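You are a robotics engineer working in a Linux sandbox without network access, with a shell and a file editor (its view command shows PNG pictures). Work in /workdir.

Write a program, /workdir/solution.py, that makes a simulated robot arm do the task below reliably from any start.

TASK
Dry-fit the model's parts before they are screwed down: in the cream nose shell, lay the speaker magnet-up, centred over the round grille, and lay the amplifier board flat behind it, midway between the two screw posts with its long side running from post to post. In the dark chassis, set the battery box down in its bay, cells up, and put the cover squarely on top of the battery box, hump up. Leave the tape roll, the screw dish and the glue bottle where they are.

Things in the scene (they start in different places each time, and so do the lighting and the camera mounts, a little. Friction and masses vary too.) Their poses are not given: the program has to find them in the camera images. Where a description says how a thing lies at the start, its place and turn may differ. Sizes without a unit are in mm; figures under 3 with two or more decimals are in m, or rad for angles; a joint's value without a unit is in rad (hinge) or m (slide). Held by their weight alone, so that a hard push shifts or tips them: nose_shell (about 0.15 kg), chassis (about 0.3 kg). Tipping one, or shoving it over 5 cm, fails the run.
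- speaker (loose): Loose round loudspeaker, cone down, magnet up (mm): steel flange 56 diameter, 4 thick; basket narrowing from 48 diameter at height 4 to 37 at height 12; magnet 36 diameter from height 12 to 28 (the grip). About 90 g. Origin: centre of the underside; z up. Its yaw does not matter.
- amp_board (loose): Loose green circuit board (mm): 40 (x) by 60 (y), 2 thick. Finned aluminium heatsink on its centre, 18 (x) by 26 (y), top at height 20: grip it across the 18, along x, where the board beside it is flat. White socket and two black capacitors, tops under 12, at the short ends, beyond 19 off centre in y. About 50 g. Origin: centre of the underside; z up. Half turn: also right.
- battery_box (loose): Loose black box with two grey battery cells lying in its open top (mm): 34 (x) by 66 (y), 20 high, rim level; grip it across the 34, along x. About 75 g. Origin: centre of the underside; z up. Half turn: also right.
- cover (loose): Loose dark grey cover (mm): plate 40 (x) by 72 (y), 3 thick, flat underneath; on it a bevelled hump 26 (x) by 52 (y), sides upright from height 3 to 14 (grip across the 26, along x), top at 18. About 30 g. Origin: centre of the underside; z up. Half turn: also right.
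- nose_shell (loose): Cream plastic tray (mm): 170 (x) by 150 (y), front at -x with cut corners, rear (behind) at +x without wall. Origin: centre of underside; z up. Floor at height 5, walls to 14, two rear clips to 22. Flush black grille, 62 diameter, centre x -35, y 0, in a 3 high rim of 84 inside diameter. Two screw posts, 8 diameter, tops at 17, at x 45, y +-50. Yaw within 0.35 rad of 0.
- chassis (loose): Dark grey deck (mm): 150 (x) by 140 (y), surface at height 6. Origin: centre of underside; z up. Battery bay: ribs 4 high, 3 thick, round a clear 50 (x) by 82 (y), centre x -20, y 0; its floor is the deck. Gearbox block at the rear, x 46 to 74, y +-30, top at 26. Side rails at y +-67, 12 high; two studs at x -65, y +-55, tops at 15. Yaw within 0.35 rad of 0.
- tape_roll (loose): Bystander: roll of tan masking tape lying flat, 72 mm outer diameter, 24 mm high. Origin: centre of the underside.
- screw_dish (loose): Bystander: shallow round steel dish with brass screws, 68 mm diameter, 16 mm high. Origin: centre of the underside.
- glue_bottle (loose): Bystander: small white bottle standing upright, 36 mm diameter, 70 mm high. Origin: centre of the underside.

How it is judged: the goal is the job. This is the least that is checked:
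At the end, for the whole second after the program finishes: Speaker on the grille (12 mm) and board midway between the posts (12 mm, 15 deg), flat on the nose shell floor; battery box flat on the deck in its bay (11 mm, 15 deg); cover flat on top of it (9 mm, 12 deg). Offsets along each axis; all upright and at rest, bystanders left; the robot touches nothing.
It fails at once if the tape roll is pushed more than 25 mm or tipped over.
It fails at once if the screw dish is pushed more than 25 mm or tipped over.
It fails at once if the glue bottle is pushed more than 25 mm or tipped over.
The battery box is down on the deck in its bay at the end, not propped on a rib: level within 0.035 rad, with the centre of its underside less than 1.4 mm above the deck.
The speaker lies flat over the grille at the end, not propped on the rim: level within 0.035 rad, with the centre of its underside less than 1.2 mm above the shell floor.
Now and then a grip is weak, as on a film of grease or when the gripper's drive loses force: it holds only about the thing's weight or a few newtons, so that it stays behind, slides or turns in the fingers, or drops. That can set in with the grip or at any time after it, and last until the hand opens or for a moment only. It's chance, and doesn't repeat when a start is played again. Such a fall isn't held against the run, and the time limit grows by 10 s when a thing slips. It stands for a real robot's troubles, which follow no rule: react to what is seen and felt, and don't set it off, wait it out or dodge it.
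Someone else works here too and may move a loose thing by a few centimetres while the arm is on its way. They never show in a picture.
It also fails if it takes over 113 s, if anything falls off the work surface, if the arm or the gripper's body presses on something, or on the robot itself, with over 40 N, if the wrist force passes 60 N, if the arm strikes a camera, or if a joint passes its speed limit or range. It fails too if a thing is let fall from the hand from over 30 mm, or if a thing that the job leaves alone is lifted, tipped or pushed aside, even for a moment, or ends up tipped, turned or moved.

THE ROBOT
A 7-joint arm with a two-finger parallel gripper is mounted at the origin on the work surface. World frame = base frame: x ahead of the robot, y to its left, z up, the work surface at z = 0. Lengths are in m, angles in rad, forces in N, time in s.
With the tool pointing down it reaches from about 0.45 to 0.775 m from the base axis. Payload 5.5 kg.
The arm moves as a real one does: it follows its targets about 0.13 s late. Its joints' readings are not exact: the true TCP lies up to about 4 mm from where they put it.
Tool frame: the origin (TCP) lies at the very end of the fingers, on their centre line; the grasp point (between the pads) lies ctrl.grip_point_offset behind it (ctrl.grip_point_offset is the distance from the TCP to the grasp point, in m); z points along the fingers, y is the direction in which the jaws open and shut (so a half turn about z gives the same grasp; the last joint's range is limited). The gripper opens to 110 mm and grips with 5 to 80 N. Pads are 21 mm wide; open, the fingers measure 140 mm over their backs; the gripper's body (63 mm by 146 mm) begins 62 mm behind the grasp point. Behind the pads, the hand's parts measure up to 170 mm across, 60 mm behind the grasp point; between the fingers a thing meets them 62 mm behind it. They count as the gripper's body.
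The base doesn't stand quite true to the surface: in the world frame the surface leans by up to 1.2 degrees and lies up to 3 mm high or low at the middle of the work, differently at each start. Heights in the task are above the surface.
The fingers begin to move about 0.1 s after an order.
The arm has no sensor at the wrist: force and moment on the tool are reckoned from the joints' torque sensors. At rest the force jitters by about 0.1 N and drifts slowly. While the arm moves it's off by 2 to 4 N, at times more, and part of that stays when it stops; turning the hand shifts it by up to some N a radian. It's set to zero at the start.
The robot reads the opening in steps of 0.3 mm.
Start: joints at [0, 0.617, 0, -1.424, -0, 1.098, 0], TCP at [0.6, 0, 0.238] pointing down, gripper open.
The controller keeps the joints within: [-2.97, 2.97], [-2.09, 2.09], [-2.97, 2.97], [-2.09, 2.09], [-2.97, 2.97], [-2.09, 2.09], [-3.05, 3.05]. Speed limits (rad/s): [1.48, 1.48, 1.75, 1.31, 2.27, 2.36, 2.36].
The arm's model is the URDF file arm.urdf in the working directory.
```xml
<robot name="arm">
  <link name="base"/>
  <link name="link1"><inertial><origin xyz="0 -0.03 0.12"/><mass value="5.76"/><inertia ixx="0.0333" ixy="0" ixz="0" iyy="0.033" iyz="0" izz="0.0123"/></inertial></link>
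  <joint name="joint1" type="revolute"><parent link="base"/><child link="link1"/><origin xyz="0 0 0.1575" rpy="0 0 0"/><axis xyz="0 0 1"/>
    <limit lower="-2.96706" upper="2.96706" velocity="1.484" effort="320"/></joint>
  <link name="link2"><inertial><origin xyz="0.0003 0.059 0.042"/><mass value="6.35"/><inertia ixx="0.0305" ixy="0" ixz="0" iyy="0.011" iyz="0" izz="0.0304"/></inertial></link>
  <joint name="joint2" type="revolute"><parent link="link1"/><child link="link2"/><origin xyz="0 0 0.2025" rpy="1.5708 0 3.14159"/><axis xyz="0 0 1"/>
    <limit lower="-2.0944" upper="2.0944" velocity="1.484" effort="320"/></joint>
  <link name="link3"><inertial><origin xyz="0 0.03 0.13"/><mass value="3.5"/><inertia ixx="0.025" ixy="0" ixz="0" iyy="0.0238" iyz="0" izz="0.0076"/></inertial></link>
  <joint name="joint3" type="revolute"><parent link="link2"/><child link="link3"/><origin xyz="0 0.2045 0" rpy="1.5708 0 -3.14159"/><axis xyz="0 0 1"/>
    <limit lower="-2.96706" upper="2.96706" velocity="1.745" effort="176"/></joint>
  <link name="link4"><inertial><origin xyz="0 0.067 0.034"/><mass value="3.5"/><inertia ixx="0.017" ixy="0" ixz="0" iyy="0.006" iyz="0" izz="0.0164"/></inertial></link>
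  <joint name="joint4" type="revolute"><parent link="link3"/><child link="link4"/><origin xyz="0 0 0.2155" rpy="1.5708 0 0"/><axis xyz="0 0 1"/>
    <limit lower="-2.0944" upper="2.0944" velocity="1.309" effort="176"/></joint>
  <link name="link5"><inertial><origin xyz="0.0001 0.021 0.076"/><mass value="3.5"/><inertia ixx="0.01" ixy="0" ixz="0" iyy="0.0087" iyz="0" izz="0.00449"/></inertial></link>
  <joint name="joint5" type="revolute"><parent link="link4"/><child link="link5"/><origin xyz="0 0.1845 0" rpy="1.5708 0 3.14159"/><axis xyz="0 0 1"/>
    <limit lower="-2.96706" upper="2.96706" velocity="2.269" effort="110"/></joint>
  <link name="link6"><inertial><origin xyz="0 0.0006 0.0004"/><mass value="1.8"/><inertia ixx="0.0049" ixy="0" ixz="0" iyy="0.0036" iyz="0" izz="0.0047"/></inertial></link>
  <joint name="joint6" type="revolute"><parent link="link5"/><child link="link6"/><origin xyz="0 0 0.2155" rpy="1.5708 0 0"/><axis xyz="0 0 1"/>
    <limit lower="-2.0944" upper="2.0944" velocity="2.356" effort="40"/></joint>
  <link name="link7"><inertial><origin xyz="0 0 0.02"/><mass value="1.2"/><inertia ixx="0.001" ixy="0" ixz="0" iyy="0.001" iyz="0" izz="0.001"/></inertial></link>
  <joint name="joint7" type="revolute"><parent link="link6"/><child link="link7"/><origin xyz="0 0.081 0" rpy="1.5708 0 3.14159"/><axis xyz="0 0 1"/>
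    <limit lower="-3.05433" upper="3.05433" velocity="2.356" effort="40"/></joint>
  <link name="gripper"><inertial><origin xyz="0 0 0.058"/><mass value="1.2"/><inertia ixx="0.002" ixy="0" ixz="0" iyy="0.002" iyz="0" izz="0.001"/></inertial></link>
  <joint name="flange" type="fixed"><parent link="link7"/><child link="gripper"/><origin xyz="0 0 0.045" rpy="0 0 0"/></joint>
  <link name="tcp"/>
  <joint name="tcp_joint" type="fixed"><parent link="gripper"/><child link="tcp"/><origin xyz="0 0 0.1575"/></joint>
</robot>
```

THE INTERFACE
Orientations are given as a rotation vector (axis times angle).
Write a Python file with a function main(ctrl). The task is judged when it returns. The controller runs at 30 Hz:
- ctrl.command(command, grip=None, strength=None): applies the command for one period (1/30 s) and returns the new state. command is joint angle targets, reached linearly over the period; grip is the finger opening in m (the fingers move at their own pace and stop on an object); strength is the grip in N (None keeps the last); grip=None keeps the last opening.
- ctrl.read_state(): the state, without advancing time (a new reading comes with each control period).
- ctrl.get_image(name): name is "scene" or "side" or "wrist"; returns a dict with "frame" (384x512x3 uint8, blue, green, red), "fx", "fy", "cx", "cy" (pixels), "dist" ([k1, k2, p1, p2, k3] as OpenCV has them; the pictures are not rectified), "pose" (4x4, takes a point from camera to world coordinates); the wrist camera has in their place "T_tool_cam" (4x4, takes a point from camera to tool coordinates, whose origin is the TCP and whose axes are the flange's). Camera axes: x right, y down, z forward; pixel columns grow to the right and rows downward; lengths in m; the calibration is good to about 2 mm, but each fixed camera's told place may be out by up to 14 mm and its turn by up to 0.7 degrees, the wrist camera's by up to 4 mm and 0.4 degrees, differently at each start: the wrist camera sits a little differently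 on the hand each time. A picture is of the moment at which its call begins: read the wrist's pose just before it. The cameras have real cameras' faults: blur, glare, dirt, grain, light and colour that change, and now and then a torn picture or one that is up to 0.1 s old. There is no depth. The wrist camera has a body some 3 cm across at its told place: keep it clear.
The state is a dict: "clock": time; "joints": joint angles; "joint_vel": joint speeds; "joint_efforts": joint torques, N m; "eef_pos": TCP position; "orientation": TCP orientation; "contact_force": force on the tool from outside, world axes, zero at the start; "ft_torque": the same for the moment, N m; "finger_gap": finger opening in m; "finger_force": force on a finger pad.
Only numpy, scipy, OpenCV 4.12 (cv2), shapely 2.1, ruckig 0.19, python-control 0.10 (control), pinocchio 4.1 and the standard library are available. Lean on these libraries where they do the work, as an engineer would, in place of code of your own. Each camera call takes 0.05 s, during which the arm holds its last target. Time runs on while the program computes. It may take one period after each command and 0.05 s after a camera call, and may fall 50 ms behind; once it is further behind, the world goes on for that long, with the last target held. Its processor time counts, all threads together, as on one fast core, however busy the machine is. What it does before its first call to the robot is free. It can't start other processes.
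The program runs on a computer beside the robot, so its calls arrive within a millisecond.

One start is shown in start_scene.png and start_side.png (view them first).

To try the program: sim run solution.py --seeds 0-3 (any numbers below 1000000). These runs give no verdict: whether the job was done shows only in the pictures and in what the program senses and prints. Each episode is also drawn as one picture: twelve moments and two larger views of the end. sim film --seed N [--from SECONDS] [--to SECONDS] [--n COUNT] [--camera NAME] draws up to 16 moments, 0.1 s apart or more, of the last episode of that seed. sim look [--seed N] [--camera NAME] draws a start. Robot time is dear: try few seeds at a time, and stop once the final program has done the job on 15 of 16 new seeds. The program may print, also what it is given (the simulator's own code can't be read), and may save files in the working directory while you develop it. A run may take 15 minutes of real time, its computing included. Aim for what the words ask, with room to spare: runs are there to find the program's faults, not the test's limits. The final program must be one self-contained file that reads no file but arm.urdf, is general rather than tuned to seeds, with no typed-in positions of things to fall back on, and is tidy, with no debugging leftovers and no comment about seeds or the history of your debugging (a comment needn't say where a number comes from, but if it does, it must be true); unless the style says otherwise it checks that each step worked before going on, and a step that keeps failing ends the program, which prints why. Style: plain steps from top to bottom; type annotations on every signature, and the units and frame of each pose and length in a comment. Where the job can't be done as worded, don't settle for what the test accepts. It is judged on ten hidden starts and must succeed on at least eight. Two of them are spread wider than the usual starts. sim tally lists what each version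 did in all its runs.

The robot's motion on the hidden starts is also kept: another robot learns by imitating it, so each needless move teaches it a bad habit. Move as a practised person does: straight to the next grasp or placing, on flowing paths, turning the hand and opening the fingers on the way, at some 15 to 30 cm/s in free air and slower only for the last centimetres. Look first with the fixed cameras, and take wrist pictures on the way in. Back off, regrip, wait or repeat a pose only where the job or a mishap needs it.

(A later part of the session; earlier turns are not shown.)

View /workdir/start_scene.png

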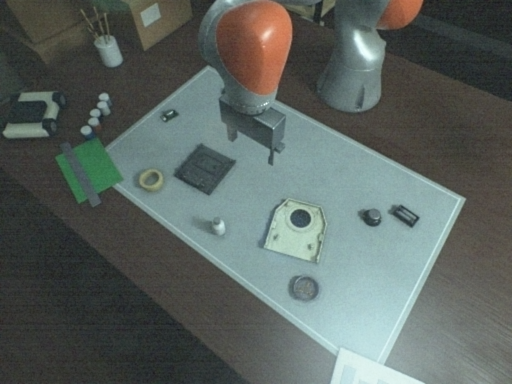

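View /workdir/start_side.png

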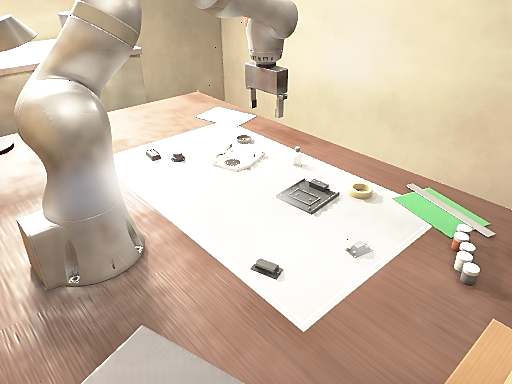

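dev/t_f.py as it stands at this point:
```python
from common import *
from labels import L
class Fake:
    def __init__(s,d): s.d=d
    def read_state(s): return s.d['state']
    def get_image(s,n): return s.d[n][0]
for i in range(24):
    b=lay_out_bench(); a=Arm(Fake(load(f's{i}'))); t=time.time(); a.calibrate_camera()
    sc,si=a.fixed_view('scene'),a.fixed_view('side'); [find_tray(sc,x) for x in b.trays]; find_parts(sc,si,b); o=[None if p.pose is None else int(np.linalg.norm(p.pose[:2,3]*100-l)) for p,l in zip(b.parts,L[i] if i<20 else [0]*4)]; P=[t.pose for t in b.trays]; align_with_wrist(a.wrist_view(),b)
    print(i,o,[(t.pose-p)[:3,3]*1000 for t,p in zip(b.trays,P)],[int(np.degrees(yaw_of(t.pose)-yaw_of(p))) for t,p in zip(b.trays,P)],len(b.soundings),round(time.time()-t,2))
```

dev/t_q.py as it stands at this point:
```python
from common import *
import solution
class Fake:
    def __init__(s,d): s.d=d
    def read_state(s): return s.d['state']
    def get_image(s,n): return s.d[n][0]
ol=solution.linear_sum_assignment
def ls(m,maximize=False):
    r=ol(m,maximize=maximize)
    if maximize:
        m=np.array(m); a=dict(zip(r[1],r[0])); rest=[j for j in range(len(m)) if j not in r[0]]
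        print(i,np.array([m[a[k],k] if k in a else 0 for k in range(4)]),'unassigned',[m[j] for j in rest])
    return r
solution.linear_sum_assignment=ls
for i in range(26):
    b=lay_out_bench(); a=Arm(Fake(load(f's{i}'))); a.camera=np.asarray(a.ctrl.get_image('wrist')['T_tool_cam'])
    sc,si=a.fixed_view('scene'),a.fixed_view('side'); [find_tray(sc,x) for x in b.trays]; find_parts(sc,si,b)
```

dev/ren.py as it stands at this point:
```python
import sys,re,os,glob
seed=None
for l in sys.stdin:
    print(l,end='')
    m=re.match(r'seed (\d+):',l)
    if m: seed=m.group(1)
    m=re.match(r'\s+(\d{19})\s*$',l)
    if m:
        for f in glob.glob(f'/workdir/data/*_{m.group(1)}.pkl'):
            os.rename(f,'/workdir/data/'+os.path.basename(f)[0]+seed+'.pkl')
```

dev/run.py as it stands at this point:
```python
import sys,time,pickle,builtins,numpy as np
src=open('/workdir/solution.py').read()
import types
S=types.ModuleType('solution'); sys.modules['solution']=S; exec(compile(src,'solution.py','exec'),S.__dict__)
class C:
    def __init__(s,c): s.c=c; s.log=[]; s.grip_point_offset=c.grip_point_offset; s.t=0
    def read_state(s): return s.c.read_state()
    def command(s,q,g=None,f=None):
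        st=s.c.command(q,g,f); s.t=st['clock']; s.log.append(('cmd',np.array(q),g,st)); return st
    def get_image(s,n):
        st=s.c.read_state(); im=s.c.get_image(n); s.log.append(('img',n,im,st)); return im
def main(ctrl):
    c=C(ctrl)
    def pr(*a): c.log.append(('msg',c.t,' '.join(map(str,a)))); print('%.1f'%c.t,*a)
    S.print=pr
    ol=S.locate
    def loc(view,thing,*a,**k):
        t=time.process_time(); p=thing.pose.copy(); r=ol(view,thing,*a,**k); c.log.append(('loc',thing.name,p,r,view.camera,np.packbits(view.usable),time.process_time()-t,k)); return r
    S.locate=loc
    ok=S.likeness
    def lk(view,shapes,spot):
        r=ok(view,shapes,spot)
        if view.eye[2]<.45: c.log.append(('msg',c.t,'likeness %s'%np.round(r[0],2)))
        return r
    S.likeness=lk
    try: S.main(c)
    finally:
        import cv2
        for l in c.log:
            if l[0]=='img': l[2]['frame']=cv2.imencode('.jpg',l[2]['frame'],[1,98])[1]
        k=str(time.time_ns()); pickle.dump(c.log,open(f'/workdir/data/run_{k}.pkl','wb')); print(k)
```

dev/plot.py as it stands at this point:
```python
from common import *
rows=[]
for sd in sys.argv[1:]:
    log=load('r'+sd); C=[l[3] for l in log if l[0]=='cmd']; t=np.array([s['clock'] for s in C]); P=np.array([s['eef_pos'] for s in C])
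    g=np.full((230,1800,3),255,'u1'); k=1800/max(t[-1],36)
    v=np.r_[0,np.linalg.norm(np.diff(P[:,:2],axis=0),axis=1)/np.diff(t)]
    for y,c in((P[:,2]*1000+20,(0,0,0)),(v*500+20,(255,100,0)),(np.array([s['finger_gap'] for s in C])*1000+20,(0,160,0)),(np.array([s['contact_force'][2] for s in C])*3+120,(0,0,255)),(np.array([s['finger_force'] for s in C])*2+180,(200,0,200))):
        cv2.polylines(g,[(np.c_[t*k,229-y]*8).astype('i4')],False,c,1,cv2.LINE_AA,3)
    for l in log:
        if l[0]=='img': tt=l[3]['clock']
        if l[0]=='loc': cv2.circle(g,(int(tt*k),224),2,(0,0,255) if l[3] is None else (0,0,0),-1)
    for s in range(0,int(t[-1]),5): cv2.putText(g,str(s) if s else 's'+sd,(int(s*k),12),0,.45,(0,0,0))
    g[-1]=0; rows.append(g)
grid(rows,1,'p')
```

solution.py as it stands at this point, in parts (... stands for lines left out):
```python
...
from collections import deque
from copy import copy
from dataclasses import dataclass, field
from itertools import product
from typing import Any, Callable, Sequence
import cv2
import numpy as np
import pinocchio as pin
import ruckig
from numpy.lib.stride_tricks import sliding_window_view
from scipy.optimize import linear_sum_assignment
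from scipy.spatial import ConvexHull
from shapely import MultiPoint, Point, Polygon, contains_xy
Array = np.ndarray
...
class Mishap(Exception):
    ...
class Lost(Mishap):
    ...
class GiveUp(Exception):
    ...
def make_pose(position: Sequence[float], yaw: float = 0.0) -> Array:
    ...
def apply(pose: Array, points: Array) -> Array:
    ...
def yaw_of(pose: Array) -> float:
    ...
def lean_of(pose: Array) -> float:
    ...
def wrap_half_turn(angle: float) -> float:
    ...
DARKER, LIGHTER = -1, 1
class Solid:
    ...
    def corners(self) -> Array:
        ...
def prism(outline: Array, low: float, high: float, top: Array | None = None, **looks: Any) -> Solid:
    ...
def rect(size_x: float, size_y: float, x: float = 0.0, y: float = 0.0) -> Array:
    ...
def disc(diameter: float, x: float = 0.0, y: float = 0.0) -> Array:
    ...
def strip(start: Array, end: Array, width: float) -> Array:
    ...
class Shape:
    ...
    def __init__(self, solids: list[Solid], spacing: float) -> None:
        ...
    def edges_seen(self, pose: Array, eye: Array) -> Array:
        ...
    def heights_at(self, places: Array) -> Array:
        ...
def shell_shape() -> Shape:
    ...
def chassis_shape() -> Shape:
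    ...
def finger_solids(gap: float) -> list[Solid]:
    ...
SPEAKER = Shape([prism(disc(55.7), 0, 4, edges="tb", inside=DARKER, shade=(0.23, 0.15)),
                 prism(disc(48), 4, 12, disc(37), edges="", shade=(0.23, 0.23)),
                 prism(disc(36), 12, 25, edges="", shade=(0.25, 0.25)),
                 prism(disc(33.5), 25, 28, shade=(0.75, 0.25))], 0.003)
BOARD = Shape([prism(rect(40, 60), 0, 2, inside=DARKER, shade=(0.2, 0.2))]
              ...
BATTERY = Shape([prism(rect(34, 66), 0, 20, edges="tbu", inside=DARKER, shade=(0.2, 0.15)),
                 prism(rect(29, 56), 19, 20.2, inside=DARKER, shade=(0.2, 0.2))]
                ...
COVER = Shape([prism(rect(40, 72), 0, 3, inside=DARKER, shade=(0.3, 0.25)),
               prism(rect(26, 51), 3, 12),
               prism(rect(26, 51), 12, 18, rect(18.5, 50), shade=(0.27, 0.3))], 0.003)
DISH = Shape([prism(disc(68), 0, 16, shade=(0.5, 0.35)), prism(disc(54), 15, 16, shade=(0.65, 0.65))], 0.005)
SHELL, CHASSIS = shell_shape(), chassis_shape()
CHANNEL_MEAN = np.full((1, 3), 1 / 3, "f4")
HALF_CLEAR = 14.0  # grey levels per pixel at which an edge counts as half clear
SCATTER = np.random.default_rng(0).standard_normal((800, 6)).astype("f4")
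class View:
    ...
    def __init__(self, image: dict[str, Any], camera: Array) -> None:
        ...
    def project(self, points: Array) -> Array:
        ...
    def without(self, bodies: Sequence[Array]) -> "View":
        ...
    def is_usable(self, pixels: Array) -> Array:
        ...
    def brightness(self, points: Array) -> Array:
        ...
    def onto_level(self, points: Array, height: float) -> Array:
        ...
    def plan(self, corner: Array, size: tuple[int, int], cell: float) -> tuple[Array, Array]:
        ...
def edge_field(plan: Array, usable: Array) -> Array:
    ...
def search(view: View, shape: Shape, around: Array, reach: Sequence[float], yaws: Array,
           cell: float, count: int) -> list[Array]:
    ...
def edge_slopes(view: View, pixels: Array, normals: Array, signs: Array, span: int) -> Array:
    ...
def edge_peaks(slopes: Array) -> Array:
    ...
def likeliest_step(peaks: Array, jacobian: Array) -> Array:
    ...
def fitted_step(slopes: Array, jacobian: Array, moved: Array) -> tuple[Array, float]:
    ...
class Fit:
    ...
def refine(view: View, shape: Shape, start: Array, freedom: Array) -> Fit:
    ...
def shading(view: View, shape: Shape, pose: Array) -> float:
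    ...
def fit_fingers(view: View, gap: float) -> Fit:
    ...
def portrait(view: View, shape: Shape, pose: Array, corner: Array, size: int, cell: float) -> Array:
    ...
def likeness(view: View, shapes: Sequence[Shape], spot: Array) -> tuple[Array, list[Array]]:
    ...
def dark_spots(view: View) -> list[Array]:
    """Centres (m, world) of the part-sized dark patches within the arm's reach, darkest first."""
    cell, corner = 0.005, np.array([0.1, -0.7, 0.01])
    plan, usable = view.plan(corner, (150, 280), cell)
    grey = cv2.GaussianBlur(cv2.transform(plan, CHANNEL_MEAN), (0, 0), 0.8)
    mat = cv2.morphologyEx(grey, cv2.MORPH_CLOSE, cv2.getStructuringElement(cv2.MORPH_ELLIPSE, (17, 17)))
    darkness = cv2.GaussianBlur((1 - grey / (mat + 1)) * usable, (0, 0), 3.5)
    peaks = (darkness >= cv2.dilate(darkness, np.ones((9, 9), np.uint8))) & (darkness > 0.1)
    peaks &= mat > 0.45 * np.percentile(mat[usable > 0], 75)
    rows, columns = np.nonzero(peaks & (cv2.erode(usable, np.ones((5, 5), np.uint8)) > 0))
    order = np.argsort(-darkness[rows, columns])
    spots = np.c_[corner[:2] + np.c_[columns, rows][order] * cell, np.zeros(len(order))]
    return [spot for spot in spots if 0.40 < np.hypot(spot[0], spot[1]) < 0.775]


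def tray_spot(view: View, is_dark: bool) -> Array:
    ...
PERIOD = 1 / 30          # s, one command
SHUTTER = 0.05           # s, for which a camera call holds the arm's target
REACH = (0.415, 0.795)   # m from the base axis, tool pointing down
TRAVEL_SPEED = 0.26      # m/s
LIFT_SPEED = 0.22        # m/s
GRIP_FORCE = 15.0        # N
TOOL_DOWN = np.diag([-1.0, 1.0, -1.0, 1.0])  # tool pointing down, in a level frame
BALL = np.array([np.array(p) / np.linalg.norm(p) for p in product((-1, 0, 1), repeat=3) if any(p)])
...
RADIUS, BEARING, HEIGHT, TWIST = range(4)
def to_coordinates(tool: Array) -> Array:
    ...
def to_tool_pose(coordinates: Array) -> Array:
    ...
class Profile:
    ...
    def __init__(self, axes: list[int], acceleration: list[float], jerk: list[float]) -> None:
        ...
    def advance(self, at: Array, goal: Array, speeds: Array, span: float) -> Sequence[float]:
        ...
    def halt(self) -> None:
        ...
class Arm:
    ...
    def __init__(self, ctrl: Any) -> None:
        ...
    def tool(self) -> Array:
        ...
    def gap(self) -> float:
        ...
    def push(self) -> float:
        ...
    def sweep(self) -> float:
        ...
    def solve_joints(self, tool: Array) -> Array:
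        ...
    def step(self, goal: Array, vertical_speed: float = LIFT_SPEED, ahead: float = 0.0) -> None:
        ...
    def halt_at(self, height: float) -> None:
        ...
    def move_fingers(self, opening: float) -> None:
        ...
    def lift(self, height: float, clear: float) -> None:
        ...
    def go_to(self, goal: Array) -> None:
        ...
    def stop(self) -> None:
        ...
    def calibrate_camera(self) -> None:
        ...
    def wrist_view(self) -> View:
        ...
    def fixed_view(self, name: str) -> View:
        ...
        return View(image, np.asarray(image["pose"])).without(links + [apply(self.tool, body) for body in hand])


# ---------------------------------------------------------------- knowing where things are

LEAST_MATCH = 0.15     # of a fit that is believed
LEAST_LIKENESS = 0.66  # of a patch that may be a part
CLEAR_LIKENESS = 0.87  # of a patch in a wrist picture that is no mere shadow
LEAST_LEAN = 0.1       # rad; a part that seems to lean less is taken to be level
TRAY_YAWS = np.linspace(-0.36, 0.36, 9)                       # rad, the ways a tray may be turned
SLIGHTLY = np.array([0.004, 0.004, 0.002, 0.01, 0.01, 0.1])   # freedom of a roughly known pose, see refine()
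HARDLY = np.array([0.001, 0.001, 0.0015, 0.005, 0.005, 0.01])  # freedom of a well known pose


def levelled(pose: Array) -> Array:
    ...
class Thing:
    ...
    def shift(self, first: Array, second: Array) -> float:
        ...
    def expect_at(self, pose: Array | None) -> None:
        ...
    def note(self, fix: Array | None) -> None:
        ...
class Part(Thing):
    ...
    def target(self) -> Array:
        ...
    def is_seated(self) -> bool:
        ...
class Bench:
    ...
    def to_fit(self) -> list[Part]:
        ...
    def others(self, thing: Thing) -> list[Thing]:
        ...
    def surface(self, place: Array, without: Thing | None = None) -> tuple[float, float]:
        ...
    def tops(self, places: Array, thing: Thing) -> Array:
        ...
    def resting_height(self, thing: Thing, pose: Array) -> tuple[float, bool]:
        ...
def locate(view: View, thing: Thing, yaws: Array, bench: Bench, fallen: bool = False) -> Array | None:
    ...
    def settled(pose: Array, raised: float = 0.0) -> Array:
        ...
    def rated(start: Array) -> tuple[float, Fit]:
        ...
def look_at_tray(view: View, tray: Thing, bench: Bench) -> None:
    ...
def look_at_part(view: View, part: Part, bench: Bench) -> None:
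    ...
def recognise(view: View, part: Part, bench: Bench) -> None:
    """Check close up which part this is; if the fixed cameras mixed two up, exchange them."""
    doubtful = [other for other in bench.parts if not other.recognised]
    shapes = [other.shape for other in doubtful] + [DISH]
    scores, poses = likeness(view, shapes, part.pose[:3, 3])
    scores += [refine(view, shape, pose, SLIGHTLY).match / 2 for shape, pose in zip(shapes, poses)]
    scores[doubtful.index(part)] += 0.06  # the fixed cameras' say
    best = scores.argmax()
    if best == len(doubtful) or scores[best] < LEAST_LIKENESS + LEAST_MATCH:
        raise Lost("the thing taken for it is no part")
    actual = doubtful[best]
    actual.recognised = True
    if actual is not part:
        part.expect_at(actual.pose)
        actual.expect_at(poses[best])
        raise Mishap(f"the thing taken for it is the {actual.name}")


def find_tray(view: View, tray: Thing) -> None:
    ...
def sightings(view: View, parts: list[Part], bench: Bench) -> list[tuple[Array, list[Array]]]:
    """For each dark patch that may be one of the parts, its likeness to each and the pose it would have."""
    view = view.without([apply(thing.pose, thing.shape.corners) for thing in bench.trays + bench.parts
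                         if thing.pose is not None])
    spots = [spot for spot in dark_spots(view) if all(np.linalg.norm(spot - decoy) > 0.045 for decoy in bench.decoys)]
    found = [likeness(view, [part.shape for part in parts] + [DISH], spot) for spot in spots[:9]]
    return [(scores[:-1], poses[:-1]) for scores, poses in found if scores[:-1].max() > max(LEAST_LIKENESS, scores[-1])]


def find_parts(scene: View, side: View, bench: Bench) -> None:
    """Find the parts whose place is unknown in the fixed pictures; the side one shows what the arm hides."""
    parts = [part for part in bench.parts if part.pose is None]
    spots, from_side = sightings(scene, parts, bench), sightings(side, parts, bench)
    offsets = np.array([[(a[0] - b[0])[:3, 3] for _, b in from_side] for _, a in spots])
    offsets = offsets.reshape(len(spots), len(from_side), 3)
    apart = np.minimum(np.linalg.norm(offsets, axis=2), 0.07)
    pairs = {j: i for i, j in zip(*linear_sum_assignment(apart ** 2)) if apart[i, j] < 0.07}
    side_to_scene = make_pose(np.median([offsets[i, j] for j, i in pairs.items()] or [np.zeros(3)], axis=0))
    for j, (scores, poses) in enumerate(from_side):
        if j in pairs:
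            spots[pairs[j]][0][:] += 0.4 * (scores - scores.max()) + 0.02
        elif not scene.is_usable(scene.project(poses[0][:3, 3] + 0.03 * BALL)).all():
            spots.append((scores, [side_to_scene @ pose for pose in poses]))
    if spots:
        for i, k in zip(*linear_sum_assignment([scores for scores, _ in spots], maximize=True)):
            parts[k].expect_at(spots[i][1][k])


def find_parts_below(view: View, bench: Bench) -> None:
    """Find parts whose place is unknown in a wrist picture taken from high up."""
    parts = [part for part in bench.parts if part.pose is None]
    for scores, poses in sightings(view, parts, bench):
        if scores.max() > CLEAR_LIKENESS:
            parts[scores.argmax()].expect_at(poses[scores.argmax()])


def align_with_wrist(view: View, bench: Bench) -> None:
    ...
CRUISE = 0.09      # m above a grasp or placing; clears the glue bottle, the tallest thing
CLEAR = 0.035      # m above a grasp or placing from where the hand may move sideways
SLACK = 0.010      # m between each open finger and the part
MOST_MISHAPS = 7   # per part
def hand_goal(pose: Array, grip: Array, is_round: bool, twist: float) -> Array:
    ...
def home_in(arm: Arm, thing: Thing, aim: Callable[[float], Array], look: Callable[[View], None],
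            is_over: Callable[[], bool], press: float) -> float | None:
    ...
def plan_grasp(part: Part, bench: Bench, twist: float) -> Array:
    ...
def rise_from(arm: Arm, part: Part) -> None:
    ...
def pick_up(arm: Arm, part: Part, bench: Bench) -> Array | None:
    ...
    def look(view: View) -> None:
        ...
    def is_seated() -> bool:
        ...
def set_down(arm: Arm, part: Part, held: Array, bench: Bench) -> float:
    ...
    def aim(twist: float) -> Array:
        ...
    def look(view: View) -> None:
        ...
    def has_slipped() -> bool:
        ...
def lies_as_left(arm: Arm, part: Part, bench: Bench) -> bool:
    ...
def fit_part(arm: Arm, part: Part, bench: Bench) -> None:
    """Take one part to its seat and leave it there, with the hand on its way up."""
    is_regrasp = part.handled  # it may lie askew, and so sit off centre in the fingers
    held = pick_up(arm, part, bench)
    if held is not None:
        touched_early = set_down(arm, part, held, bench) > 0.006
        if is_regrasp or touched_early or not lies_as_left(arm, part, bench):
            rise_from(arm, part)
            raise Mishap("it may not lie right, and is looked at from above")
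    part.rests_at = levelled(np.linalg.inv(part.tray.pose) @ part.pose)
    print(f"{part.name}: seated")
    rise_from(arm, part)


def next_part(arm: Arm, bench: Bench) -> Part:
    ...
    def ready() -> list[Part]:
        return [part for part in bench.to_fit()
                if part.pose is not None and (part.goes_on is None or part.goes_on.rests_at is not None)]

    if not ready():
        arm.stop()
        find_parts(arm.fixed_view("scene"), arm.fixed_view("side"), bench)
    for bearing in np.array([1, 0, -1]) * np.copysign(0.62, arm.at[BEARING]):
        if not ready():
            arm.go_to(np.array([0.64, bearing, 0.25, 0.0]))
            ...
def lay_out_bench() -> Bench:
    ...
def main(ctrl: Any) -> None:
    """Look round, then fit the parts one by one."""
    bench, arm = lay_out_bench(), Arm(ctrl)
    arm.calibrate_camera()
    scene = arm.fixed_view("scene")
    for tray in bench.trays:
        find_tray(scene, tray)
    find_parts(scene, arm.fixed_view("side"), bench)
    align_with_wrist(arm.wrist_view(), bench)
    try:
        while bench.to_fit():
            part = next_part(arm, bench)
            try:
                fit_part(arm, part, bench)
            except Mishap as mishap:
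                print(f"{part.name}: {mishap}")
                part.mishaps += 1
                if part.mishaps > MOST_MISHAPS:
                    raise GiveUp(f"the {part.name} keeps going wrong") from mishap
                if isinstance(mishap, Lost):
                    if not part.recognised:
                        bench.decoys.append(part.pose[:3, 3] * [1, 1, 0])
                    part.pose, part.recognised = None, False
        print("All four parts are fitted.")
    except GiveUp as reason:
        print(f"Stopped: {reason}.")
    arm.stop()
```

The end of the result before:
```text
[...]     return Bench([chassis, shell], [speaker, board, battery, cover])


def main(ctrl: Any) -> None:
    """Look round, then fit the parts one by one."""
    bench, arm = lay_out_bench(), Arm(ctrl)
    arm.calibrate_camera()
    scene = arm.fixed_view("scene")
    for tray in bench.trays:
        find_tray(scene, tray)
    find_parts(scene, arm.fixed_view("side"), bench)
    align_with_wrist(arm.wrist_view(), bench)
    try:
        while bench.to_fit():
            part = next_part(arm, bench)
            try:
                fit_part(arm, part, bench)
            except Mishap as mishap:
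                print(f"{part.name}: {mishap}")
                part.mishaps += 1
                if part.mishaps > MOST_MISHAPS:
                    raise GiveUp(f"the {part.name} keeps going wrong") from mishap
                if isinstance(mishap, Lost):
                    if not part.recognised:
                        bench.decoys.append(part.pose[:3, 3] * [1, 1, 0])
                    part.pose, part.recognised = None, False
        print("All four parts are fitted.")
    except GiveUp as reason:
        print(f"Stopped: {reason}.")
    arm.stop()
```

```bash
cd /workdir && export OMP_NUM_THREADS=1 OPENBLAS_NUM_THREADS=1; python3 - <<'E'
exec(open('dev/ed.py').read())
rep('''    is_regrasp = part.handled  # it may lie askew, and so sit off centre in the fingers
    held = pick_up(arm, part, bench)
    if held is not None:
''','''    held = pick_up(arm, part, bench)
    if held is not None:
        taken_askew = any(lean_of(fix) > LEAST_LEAN for fix in part.fixes)
''')
rep("if is_regrasp or","if taken_askew or")
rep("if not other.recognised]\n    shapes","if not (other.recognised or other.handled)]\n    shapes")
rep('''                    part.pose, part.recognised = None, False
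''','''                    part.pose, part.recognised = None, False
                    arm.lift(CRUISE + 0.01, CRUISE)
''')
rep("if 0.40 < np.hypot(spot[0], spot[1]) < 0.775]","if 0.37 < np.hypot(spot[0], spot[1]) < 0.81]")
rep("view.plan(corner, (150, 280), cell)","view.plan(corner, (160, 280), cell)")
between('''    found = [likeness(view, [part.shape''','''def find_parts(''','''    found = []
    for spot in spots[:10]:
        scores, poses = likeness(view, [part.shape for part in parts] + [DISH], spot)
        scores -= np.interp(np.linalg.norm(spot), [0.772, 0.78], [0.0, 0.22])  # out of easy reach, so unlikely
        if scores[:-1].max() > max(LEAST_LIKENESS, scores[-1]):
            found.append((scores[:-1], poses[:-1]))
    return found


''')
rep('''        if scores.max() > CLEAR_LIKENESS:
            parts[scores.argmax()].expect_at(poses[scores.argmax()])
''','''        part, pose = parts[scores.argmax()], poses[scores.argmax()]
        if refine(view, part.shape, pose, SLIGHTLY).match > 0.22:  # a shadow has no sharp edges
            part.expect_at(pose)
''')
rep('''CLEAR_LIKENESS = 0.87  # of a patch in a wrist picture that is no mere shadow
''','')
rep("[0.64, bearing, 0.25, 0.0]","[0.66, bearing, 0.28, 0.0]")
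save()
E
python3 dev/t_f.py | cut -c1-24; python3 dev/t_q.py | cut -c1-200
echo '{"blind":"battery box"}' > dev/fault.json; sim run dev/fault.py --seeds 26 | python3 dev/ren.py;  sim run dev/run.py --seeds 27-29 | python3 dev/ren.py; python3 dev/plot.py 26 27 28 29
```

View /workdir/pics/p.png

```text
0 [0, 1, 1, 0] [array([1
1 [1, 0, 1, 3] [array([-
2 [1, 1, 1, 2] [array([ 
3 [1, 1, 1, 0] [array([-
4 [1, 1, 0, 0] [array([1
5 [4, 3, 1, 1] [array([2
6 [1, 1, 0, 0] [array([-
7 [0, 0, 1, 1] [array([1
8 [1, 1, 1, 1] [array([-
9 [1, 1, 1, 2] [array([ 
10 [0, 1, 1, 1] [array([
11 [1, 0, None, 0] [arra
12 [1, 1, 0, 1] [array([
13 [1, 0, 1, 0] [array([
14 [1, 3, 0, 1] [array([
15 [1, 0, 0, 1] [array([
16 [1, 1, 0, 1] [array([
17 [1, 0, 2, 1] [array([
18 [0, 1, 1, 1] [array([
19 [1, 1, 2, 0] [array([
20 [53, 46, 45, 60] [arr
21 [47, 48, 63, 63] [arr
22 [46, 55, 59, 50] [arr
23 [44, 61, 70, 51] [arr
0 [0.88 0.96 0.75 1.  ] unassigned []
1 [0.92 1.01 0.93 0.94] unassigned []
2 [0.93 1.04 0.92 0.84] unassigned []
3 [0.9  1.01 0.73 0.98] unassigned []
4 [0.94 0.98 0.78 0.97] unassigned []
5 [0.89 0.94 0.91 0.99] unassigned [array([0.68, 0.63, 0.51, 0.74], dtype=float32), array([0.47, 0.56, 0.48, 0.74], dtype=float32), array([0.63, 0.67, 0.59, 0.73], dtype=float32)]
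6 [0.88 0.75 0.92 0.84] unassigned []
7 [0.95 0.98 0.85 0.96] unassigned []
8 [0.91 0.95 0.93 1.  ] unassigned []
9 [0.92 0.99 0.91 0.95] unassigned [array([0.66, 0.64, 0.47, 0.72], dtype=float32)]
10 [0.97 0.97 0.89 0.97] unassigned [array([0.55, 0.64, 0.6 , 0.76], dtype=float32)]
11 [0.92 0.93 0.   0.97] unassigned []
12 [0.9  0.93 0.97 0.86] unassigned []
13 [0.94 1.05 0.71 1.  ] unassigned [array([0.63, 0.61, 0.43, 0.63], dtype=float32)]
14 [0.98 0.93 0.95 1.01] unassigned [array([0.69, 0.69, 0.58, 0.76], dtype=float32)]
15 [0.88 1.01 0.93 0.89] unassigned [array([0.71, 0.71, 0.37, 0.62], dtype=float32), array([0.6 , 0.6 , 0.57, 0.69], dtype=float32)]
16 [0.95 0.91 0.98 0.98] unassigned []
17 [0.95 0.98 0.8  0.98] unassigned []
18 [0.95 0.9  0.82 0.89] unassigned []
19 [0.98 0.94 0.9  1.  ] unassigned []
20 [0.93 0.97 0.91 0.98] unassigned [array([0.7 , 0.73, 0.61, 0.83], dtype=float32)]
21 [0.95 0.92 0.92 0.98] unassigned []
22 [0.92 0.92 0.84 0.93] unassigned [array([0.78, 0.75, 0.72, 0.86], dtype=float32)]
23 [0.95 1.01 0.89 1.  ] unassigned []
24 [0.98 0.96 0.94 0.99] unassigned []
25 [0.95 0.94 0.9  0.96] unassigned [array([0.67, 0.68, 0.64, 0.81], dtype=float32)]
seed 26: ran (41.85 s, 0.15 s of it while the program computed)
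  peaks (forces smoothed over 0.04 s; joint_speed as a share of its limit): {'wrist_N': 15.84, 'joint_speed': 0.68}
  printed:
    4.3 speaker: it slipped from the fingers
    10.5 speaker: seated
    18.7 amplifier board: seated
    33.0 battery box: seated
    39.6 cover: seated
    40.0 All four parts are fitted.
    1799226288274546590
seed 26 drawn, picture: /workdir/pics/film_45_26.png
1 run
seed 27: ran (35.37 s, 0.13 s of it while the program computed)
  peaks (forces smoothed over 0.04 s; joint_speed as a share of its limit): {'wrist_N': 23.13, 'joint_speed': 0.65}; upsets: ['speaker was moved 32 mm at 5.1 s']
  printed:
    7.2 battery box: seated
    10.9 speaker: it slipped from the fingers
    17.3 speaker: seated
    25.4 cover: seated
    33.1 amplifier board: seated
    33.5 All four parts are fitted.
    1799226336888803112
seed 28: ran (35.83 s, 0.13 s of it while the program computed)
  peaks (forces smoothed over 0.04 s; joint_speed as a share of its limit): {'wrist_N': 22.32, 'joint_speed': 0.59}
  printed:
    8.8 amplifier board: seated
    16.5 battery box: seated
    25.1 speaker: seated
    33.6 cover: seated
    33.9 All four parts are fitted.
    1799226331490075184
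seed 29: ran (34.59 s, 0.17 s of it while the program computed)
  peaks (forces smoothed over 0.04 s; joint_speed as a share of its limit): {'wrist_N': 24.64, 'joint_speed': 0.59}
  printed:
    6.7 speaker: seated
    15.6 amplifier board: seated
    23.1 battery box: seated
    32.3 cover: seated
    32.7 All four parts are fitted.
    1799226331530401981
seed 27 drawn, picture: /workdir/pics/film_48_27.png
seed 28 drawn, picture: /workdir/pics/film_48_28.png
seed 29 drawn, picture: /workdir/pics/film_48_29.png
3 run
```

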